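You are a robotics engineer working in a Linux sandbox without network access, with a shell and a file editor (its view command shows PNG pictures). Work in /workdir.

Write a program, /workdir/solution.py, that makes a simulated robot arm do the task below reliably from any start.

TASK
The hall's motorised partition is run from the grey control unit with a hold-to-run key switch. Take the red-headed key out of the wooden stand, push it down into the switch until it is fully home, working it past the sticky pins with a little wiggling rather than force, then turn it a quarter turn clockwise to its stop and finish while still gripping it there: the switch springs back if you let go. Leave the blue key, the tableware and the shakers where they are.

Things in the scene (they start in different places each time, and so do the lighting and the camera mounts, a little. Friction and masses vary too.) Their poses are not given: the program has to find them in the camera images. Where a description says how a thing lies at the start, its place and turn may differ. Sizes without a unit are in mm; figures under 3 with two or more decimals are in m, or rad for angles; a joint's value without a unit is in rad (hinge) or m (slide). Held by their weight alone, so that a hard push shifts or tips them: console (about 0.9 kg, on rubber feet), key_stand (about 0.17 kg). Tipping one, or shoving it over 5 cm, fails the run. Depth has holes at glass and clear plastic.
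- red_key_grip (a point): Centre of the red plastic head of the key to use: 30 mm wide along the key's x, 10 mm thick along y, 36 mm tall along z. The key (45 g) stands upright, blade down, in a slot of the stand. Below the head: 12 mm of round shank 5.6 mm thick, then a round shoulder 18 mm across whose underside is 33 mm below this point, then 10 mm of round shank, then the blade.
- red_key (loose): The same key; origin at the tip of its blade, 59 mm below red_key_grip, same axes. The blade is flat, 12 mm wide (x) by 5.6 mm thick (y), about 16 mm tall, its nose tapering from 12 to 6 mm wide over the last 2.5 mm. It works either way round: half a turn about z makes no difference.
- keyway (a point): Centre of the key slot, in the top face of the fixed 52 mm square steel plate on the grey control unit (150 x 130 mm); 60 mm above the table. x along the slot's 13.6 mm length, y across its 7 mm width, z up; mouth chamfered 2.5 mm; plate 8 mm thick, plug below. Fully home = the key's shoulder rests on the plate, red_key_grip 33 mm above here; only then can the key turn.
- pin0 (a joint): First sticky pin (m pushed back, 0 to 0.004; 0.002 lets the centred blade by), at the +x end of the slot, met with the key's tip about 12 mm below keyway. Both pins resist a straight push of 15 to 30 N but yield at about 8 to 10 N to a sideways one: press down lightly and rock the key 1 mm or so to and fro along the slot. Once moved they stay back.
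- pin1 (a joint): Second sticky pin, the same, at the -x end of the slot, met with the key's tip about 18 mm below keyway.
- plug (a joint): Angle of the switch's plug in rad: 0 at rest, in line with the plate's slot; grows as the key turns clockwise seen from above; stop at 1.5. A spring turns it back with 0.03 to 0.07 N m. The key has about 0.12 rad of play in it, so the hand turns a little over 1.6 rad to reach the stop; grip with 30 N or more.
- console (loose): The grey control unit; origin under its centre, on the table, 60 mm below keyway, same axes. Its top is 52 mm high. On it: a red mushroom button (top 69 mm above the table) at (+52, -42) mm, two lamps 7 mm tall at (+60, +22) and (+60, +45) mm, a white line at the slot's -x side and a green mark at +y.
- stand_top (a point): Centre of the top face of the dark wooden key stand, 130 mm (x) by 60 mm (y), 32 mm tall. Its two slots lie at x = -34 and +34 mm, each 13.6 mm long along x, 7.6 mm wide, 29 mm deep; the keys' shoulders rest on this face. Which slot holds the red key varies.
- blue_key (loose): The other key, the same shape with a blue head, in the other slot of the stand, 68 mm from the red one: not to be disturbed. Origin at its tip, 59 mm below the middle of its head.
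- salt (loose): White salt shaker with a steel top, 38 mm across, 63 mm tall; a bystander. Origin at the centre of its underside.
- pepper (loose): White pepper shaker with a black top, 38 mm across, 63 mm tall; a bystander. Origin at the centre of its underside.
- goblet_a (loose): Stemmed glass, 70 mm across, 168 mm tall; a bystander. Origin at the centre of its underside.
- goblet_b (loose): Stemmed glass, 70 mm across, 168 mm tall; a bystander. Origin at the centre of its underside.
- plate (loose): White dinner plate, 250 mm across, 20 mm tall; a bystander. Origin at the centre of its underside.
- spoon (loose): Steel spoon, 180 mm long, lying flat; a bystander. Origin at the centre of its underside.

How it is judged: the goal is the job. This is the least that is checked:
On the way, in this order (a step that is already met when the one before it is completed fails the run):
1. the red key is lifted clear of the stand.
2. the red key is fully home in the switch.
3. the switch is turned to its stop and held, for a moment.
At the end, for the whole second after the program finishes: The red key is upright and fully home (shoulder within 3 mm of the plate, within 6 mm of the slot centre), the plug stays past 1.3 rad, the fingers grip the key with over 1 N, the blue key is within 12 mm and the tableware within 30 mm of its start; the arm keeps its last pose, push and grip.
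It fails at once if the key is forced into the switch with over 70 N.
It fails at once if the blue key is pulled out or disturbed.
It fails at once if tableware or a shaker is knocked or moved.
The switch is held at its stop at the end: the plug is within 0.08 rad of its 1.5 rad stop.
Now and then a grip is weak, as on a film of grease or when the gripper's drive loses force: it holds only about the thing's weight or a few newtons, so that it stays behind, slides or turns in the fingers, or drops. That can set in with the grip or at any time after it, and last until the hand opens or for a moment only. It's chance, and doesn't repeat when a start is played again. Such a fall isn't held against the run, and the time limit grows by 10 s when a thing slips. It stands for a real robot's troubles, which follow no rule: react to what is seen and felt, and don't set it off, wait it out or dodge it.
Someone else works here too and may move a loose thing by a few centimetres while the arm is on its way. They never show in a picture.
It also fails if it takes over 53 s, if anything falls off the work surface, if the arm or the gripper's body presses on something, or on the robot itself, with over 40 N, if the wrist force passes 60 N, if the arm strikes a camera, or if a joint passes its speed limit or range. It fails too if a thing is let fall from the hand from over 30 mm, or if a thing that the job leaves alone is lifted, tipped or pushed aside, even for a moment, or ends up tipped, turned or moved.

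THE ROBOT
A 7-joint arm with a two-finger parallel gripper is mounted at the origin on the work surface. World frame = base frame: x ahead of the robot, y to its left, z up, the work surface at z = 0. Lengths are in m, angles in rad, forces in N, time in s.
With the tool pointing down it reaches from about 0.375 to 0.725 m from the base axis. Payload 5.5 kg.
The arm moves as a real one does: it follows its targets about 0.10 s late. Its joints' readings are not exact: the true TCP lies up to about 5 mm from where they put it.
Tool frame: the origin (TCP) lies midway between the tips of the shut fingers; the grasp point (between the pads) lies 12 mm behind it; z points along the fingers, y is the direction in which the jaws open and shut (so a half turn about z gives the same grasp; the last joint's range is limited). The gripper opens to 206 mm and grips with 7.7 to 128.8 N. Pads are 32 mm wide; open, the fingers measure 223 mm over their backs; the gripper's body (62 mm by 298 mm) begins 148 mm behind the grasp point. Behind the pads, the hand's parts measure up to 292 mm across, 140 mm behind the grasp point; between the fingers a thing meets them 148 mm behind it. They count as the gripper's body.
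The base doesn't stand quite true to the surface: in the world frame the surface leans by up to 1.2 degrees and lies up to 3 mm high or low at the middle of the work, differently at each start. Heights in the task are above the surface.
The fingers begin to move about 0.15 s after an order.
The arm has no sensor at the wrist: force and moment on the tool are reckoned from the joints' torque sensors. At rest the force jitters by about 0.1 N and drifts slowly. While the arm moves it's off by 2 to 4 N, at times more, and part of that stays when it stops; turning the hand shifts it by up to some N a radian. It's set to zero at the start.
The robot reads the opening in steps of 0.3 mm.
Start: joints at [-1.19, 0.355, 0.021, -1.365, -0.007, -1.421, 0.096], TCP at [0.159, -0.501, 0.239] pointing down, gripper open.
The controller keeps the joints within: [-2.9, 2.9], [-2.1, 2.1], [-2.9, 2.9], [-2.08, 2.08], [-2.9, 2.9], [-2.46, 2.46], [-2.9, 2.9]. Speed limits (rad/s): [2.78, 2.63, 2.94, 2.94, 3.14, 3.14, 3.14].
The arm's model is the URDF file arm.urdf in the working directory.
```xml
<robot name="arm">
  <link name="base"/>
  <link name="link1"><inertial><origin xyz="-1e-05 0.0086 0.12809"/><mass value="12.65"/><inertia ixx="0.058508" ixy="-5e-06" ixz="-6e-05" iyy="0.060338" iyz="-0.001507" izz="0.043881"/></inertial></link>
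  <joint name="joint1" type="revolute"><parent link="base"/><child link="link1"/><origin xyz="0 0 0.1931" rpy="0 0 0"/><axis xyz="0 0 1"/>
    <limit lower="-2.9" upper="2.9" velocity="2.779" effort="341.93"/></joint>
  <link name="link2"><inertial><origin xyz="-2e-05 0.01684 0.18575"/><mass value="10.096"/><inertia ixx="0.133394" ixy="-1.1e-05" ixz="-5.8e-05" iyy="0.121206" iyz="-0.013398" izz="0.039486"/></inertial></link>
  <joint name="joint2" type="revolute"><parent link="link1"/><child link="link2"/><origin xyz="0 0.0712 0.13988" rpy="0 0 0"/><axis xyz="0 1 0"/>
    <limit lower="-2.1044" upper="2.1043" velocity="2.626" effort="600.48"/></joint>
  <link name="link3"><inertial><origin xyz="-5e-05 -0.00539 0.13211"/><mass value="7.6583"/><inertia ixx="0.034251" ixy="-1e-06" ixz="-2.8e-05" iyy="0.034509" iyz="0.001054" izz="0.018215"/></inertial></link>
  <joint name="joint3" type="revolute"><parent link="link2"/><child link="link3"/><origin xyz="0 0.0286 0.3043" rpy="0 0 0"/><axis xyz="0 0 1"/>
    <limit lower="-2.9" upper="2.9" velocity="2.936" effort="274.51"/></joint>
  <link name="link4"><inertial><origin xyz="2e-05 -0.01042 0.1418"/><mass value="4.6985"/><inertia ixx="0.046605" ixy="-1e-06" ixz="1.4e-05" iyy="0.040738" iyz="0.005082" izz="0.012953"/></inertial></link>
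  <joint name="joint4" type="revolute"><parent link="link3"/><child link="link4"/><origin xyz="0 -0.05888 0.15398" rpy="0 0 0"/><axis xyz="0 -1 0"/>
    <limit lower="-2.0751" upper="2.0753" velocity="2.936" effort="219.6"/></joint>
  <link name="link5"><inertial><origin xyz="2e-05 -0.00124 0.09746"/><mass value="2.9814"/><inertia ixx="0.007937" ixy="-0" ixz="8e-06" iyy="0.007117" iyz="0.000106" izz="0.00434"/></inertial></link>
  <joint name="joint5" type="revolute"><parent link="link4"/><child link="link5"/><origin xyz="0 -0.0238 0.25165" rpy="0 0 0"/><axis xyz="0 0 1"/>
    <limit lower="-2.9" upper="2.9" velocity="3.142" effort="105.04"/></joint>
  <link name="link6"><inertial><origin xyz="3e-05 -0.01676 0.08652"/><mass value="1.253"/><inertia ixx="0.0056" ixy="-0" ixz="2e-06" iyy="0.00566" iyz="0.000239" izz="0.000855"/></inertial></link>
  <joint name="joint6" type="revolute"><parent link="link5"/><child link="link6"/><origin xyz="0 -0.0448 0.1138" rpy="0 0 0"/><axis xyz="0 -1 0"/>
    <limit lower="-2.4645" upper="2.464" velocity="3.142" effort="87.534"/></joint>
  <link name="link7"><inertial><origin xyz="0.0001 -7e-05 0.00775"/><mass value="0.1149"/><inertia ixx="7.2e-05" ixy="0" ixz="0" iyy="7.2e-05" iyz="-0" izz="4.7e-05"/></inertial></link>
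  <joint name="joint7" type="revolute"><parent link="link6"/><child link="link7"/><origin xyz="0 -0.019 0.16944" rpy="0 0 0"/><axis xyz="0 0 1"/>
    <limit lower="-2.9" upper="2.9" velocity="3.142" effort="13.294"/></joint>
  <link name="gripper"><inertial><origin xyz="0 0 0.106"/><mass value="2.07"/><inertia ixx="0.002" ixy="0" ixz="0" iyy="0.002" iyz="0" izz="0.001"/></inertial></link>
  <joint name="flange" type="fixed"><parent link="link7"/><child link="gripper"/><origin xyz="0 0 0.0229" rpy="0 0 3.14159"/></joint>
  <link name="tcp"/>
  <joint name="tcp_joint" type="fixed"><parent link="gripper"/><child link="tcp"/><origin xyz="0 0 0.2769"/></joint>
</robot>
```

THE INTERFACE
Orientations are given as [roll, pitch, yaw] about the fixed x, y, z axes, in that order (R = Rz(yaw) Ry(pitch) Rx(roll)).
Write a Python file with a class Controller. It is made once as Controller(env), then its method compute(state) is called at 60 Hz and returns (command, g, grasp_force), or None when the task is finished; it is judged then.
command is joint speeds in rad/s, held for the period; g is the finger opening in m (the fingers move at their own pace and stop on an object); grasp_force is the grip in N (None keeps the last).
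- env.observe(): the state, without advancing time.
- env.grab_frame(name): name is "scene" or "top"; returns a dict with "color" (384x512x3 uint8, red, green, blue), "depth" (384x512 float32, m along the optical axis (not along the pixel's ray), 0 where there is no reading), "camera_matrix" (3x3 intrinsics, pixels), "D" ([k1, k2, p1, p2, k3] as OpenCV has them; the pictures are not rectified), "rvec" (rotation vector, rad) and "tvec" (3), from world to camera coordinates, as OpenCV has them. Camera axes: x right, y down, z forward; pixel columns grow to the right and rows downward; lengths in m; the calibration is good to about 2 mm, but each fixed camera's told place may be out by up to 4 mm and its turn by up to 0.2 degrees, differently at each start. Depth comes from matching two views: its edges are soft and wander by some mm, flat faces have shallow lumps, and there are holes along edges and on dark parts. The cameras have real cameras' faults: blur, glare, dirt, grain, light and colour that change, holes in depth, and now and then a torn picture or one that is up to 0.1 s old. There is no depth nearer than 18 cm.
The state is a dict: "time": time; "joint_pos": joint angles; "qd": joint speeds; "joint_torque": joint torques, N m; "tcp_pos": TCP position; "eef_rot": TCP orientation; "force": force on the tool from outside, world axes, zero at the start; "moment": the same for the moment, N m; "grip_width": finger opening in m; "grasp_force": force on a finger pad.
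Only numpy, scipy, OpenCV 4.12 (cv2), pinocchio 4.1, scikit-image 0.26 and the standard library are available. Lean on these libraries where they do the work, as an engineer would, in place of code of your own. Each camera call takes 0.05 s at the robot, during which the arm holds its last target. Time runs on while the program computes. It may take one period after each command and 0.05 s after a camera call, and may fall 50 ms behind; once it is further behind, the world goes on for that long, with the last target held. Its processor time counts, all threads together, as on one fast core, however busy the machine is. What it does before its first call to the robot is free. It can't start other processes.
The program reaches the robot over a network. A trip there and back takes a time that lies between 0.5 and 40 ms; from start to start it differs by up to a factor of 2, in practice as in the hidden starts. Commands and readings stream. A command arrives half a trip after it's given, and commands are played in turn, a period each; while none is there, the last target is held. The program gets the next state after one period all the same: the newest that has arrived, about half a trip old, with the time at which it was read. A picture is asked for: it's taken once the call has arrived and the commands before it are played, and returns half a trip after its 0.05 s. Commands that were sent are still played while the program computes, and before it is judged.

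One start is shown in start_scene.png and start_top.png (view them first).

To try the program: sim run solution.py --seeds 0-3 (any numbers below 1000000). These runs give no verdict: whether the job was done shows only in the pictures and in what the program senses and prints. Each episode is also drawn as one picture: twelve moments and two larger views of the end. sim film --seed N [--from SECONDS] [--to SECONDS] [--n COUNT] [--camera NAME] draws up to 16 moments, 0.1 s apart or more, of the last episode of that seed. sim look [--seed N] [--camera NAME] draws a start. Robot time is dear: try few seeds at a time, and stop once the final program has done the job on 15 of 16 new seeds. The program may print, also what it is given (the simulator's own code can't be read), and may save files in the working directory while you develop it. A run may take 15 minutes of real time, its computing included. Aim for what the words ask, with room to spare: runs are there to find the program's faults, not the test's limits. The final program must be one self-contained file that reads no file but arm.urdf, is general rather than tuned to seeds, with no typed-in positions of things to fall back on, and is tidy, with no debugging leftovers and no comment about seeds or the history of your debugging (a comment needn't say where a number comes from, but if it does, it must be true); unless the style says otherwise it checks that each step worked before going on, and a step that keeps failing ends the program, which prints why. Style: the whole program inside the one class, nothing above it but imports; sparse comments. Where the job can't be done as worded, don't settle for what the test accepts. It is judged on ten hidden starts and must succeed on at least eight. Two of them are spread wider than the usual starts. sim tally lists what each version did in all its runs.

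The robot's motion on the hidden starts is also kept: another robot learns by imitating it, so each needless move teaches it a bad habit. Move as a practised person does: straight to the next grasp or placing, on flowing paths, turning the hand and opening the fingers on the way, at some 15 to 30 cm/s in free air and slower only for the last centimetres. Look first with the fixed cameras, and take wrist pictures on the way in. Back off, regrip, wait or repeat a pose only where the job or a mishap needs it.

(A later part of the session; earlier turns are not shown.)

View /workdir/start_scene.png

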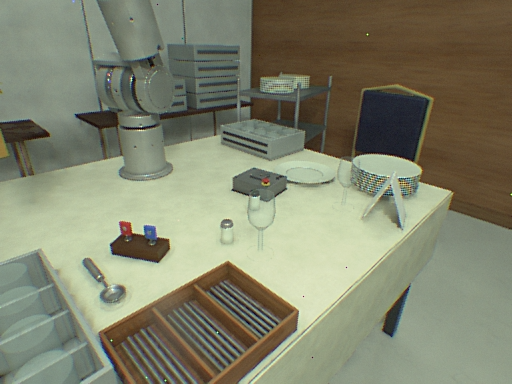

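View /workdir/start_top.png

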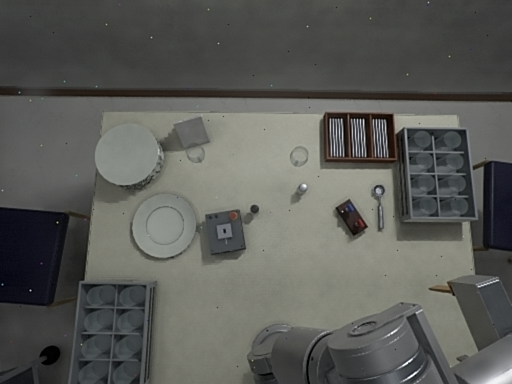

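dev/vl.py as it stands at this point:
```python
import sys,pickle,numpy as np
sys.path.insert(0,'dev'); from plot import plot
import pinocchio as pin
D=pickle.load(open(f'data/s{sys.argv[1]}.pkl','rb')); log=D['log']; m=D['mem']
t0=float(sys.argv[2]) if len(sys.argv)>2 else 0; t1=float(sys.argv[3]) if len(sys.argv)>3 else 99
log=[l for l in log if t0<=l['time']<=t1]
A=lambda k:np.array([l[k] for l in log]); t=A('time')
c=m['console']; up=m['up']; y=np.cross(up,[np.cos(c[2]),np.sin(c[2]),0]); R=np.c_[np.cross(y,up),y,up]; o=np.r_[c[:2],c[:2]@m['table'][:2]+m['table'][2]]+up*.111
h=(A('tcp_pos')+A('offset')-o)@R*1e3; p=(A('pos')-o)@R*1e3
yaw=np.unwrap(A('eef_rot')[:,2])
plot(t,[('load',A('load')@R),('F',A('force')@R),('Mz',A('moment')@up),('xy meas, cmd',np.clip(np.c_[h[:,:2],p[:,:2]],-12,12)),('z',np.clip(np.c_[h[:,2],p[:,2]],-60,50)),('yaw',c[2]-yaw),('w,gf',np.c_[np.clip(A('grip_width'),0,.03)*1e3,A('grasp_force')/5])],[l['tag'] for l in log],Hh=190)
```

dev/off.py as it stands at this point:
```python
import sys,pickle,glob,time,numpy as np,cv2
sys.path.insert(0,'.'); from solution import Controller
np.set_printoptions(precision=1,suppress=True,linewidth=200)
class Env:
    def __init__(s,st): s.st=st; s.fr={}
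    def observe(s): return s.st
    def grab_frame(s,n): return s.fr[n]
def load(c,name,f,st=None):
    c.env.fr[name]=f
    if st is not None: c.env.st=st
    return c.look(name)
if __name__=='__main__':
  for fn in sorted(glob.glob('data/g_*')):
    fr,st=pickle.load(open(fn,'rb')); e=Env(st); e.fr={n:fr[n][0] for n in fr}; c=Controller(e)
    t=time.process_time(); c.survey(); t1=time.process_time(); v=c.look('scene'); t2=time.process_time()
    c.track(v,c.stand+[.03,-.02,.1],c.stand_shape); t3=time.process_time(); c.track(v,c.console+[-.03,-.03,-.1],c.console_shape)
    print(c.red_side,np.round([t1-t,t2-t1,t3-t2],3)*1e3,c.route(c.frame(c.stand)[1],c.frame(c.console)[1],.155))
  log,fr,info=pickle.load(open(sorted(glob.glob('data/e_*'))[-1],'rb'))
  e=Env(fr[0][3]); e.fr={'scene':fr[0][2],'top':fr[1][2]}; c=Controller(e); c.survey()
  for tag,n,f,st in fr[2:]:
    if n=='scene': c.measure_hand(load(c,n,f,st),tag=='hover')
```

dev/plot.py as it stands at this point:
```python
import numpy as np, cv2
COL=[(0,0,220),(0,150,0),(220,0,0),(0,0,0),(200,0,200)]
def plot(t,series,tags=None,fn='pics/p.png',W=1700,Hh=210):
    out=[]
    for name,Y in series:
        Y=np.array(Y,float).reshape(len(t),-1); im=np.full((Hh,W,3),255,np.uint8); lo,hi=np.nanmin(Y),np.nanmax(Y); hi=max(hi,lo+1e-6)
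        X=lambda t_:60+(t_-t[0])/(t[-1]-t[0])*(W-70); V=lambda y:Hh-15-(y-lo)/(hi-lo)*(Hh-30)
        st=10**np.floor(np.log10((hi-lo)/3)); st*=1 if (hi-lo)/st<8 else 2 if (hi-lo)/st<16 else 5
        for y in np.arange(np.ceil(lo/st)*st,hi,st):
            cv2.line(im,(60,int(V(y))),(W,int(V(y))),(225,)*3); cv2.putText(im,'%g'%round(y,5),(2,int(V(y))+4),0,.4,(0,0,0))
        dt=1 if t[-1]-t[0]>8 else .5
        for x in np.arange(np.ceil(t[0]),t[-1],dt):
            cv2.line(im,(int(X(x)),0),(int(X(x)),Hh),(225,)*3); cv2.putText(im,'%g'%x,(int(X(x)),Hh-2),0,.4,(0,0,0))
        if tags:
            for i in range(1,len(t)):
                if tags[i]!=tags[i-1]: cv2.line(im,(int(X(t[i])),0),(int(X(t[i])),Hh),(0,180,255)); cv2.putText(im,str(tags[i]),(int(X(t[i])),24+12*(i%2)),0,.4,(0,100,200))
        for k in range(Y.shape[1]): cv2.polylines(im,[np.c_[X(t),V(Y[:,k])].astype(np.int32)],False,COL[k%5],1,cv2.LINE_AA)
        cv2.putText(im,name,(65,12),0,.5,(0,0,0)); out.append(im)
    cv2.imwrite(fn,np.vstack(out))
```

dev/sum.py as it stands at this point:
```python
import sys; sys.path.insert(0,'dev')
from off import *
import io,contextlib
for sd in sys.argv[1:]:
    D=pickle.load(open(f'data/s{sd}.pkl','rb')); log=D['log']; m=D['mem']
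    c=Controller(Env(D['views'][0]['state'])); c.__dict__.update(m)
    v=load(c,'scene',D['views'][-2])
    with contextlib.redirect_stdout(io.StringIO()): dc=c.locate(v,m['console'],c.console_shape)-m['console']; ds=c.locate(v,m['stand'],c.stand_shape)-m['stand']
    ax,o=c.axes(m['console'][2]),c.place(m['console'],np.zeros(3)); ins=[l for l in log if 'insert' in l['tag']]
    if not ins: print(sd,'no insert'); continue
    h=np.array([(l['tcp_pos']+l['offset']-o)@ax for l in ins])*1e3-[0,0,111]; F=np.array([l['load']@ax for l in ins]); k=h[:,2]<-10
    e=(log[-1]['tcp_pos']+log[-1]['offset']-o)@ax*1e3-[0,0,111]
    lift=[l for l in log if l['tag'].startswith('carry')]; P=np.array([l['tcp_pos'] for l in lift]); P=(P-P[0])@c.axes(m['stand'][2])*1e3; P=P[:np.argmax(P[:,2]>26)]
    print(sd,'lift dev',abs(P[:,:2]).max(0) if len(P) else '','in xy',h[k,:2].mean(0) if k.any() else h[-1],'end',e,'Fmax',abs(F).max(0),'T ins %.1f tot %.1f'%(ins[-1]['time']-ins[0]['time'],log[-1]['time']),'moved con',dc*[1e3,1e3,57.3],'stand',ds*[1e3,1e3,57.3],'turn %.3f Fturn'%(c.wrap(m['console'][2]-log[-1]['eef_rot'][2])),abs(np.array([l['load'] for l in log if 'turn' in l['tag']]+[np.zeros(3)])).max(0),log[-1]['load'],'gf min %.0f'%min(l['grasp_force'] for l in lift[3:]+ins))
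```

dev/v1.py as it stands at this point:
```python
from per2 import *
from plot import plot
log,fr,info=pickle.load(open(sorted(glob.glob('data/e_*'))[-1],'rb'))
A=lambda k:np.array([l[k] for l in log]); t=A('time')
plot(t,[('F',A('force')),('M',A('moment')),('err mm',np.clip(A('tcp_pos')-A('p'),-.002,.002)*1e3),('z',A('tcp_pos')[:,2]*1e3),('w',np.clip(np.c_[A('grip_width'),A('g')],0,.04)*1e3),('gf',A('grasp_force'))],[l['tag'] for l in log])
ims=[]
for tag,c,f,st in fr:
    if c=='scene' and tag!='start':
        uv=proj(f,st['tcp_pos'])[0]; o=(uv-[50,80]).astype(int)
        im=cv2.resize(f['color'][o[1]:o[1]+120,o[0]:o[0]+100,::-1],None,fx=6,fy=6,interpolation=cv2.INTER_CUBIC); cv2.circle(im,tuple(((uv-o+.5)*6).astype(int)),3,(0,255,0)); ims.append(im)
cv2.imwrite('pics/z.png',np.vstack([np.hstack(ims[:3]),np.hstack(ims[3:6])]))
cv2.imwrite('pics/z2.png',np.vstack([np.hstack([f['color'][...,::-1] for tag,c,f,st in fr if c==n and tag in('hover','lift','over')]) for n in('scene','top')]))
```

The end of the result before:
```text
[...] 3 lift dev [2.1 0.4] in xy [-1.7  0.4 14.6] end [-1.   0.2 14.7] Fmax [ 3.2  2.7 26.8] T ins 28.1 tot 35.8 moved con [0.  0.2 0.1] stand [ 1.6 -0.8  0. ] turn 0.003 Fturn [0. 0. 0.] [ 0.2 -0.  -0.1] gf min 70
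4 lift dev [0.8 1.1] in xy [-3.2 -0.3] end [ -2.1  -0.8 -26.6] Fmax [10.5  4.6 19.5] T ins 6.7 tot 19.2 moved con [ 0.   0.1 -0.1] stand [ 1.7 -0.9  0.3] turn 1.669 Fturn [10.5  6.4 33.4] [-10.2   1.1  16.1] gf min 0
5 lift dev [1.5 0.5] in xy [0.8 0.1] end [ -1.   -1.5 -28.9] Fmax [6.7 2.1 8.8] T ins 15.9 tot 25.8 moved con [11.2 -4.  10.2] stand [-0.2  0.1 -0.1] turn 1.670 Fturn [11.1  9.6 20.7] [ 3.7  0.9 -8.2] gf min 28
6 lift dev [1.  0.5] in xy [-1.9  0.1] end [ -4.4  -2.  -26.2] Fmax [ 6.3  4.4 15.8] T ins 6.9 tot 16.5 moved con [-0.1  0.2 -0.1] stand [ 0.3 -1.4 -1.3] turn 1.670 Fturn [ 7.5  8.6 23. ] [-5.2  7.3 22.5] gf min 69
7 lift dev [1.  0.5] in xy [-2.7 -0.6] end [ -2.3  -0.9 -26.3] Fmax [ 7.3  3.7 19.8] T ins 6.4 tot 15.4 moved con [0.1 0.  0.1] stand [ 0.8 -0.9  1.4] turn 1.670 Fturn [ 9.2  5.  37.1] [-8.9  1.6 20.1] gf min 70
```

```bash
cd /workdir; for s in 5 1; do python dev/vl.py $s 7; cp pics/p.png pics/p$s.png; done
cat > dev/vv.py <<'E'
import sys; sys.path.insert(0,'dev')
from off import *
import pinocchio as pin
rows=[]
for sd in sys.argv[1:]:
    D=pickle.load(open(f'data/s{sd}.pkl','rb')); c=Controller(Env(D['views'][0]['state'])); col=[]
    V=[w for w in D['views'] if w['name']=='scene' and 'red_side' in w['mem']]
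    for w,nx in list(zip(V,V[1:]+V[-1:]))[:6]:
        c.__dict__.update(nx['mem']); st=w['state']; v=w; off=c.offset
        R=pin.rpy.rpyToMatrix(st['eef_rot']); uv=c.project(v,st['tcp_pos']); o=(uv-[28,30]).astype(int)
        im=cv2.resize(w['color'][o[1]:o[1]+84,o[0]:o[0]+56,::-1],None,fx=6,fy=6,interpolation=cv2.INTER_CUBIC)
        f=c.box(.032,.007,-.06,0); g=np.array([0,st['grip_width']/2+.0035,0])
        for q in c.project(v,np.vstack([np.vstack([f+g,f-g])@R.T+st['tcp_pos']+off,c.place(c.console,c.console_shape[:8]),c.keyway(),c.stand_head()])): cv2.circle(im,tuple(((q-o+.5)*6).astype(int)),2,(0,255,0))
        cv2.putText(im,'%s %.1f'%(sd,st['time']),(5,20),0,.7,(0,255,255),2); col.append(im)
    rows.append(np.hstack(col+[col[0]*0]*(6-len(col))))
cv2.imwrite('pics/z.png',np.vstack(rows))
E
python dev/vv.py 3 5 4
```

View /workdir/pics/z.png

View /workdir/pics/p5.png

View /workdir/pics/p1.png

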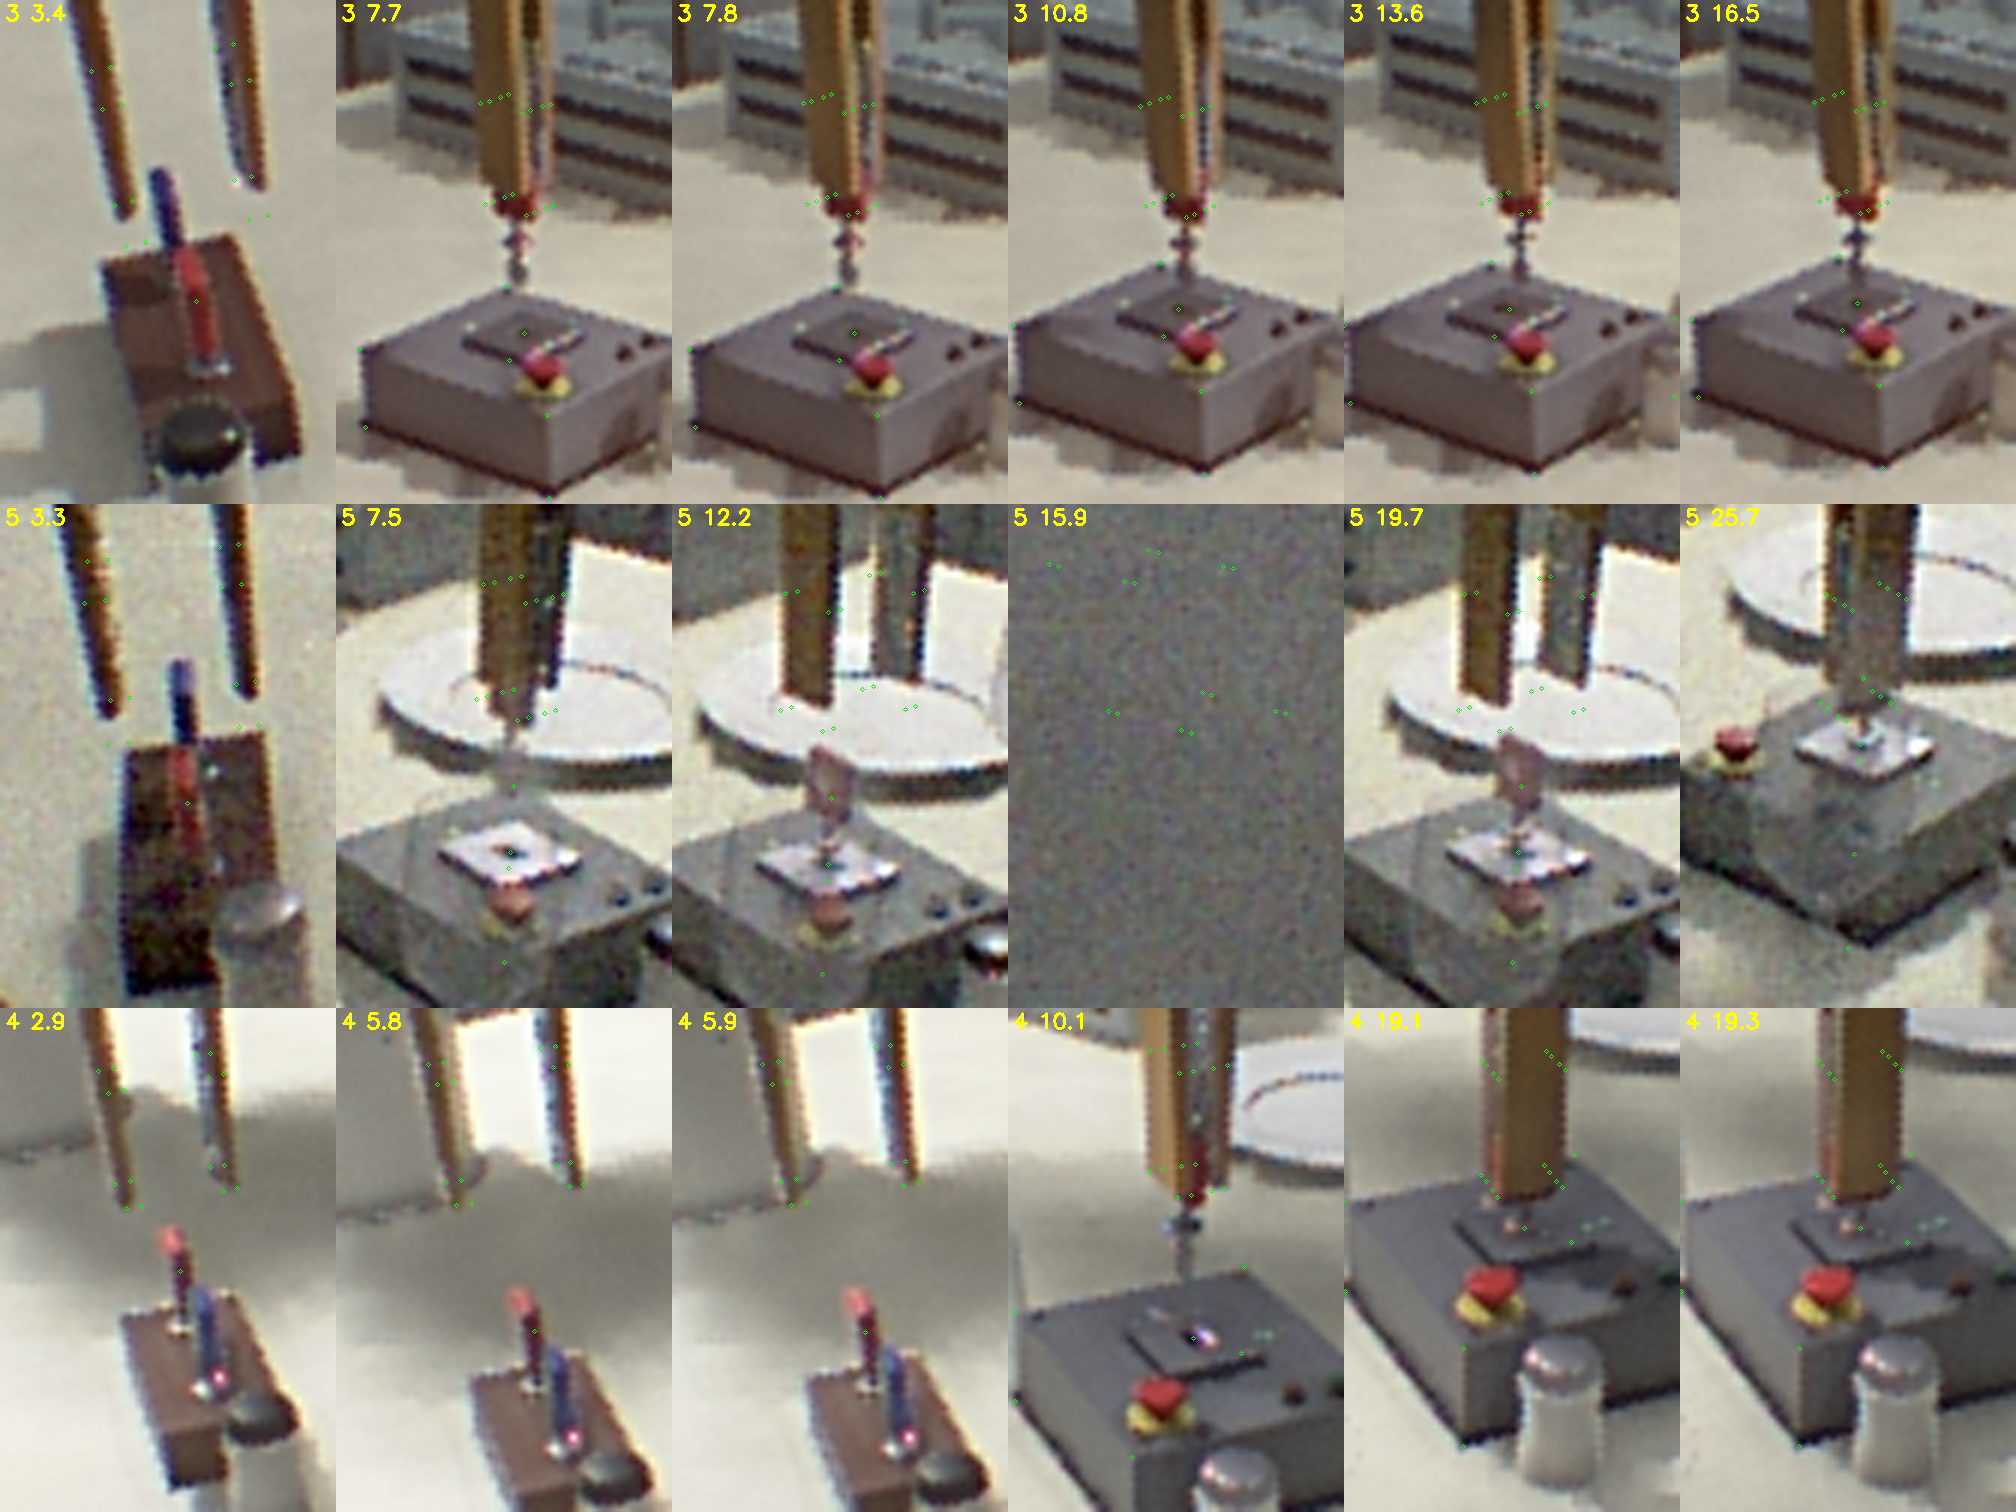

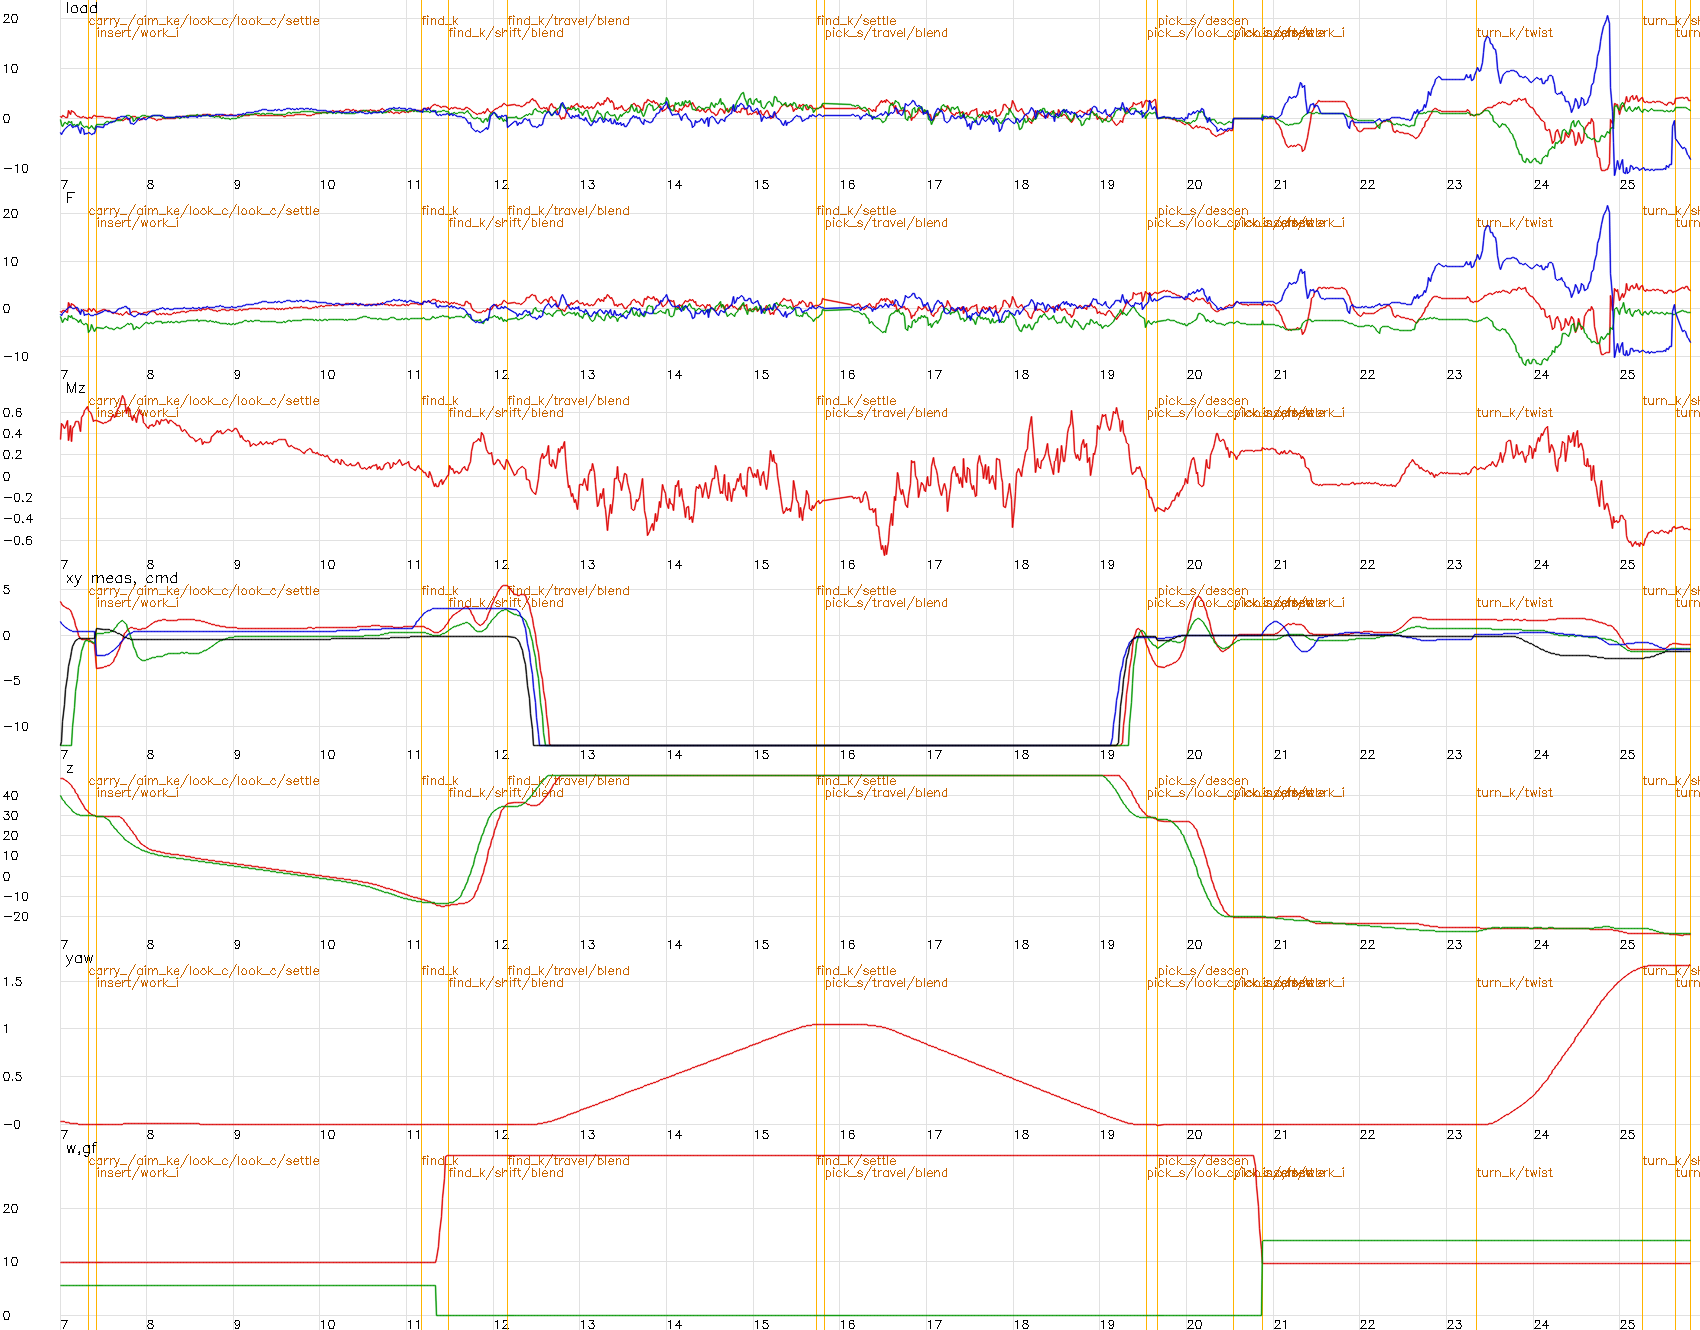

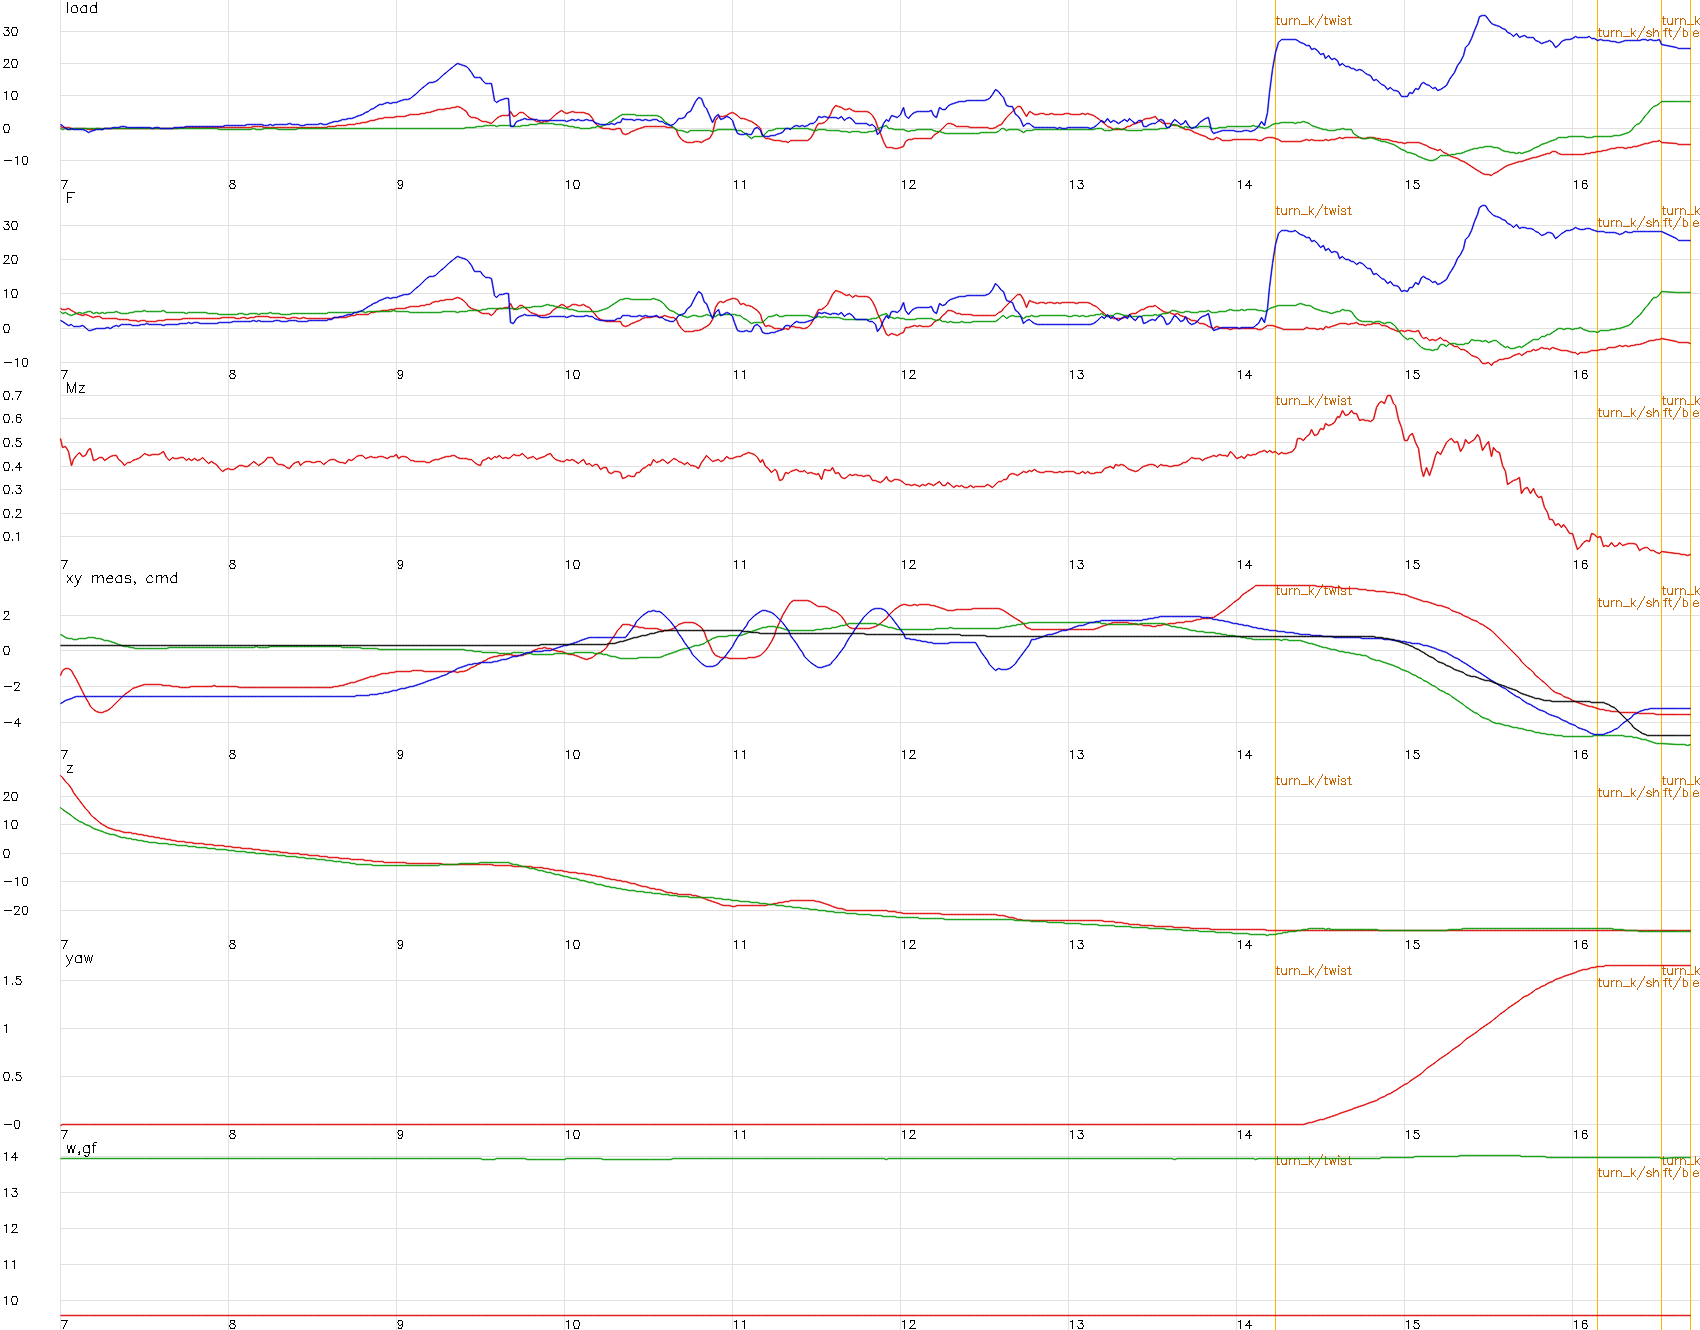

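```bash
cd /workdir; python dev/vl.py 3 8 22; cp pics/p.png pics/p3.png
cat > dev/v6.py <<'E'
import sys; sys.path.insert(0,'dev')
from off import *; from plot import plot
import pinocchio as pin
rows=[];S=[]
for sd in range(8):
    D=pickle.load(open(f'data/s{sd}.pkl','rb')); c=Controller(Env(D['views'][0]['state'])); row=[]
    V=[w for w in D['views'] if w['name']=='scene' and 'red_side' in w['mem']]
    for w,nx in list(zip(V,V[1:]))[:2]:
        c.__dict__.update(nx['mem']); st=w['state']; v=load(c,'scene',w,st); R=pin.rpy.rpyToMatrix(st['eef_rot']); off=c.offset*[1,1,0]+[0,0,.8*c.table@[.55,0,1]]
        s=np.sign((v['eye']-st['tcp_pos'])@R[:,0]); z,y=np.mgrid[-.31:-.13:.001,-.17:.17:.001]
        P=np.dstack([np.full(z.shape,.031*s),y,z])@R.T+st['tcp_pos']+off; px=c.project(v,P)
        im=c.sample(w['color'],px)[...,::-1].copy(); im[[33,140,150],::6]=(0,255,0); row.append(im)
    rows.append(np.hstack(row))
    L=[l for l in D['log'] if l['time']<5.5 and l['time']>2.3]; t=np.array([l['time'] for l in L]); g=np.arange(2.4,5.4,.01)
    ax=c.axes(c.stand[2]); h=np.array([(l['tcp_pos']+l['offset']-c.stand_head())@ax for l in L])*1e3; p=np.array([(l['pos']-c.stand_head())@ax for l in L])*1e3
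    S.append((str(sd),np.c_[[np.interp(g,t,a) for a in(np.clip(h[:,0],-6,6),np.clip(h[:,1],-6,6),np.clip(h[:,2]/10,-6,8),np.clip(p[:,0],-6,6),np.array([min(l['grip_width'],.04)*100 for l in L]))]].T))
plot(g,S,Hh=160)
cv2.imwrite('pics/z.png',cv2.resize(np.hstack([np.vstack(rows[:4]),np.vstack(rows[4:])]),None,fx=1.45,fy=1.45))
E
python dev/v6.py
```

View /workdir/pics/p3.png

View /workdir/pics/z.png

View /workdir/pics/p.png

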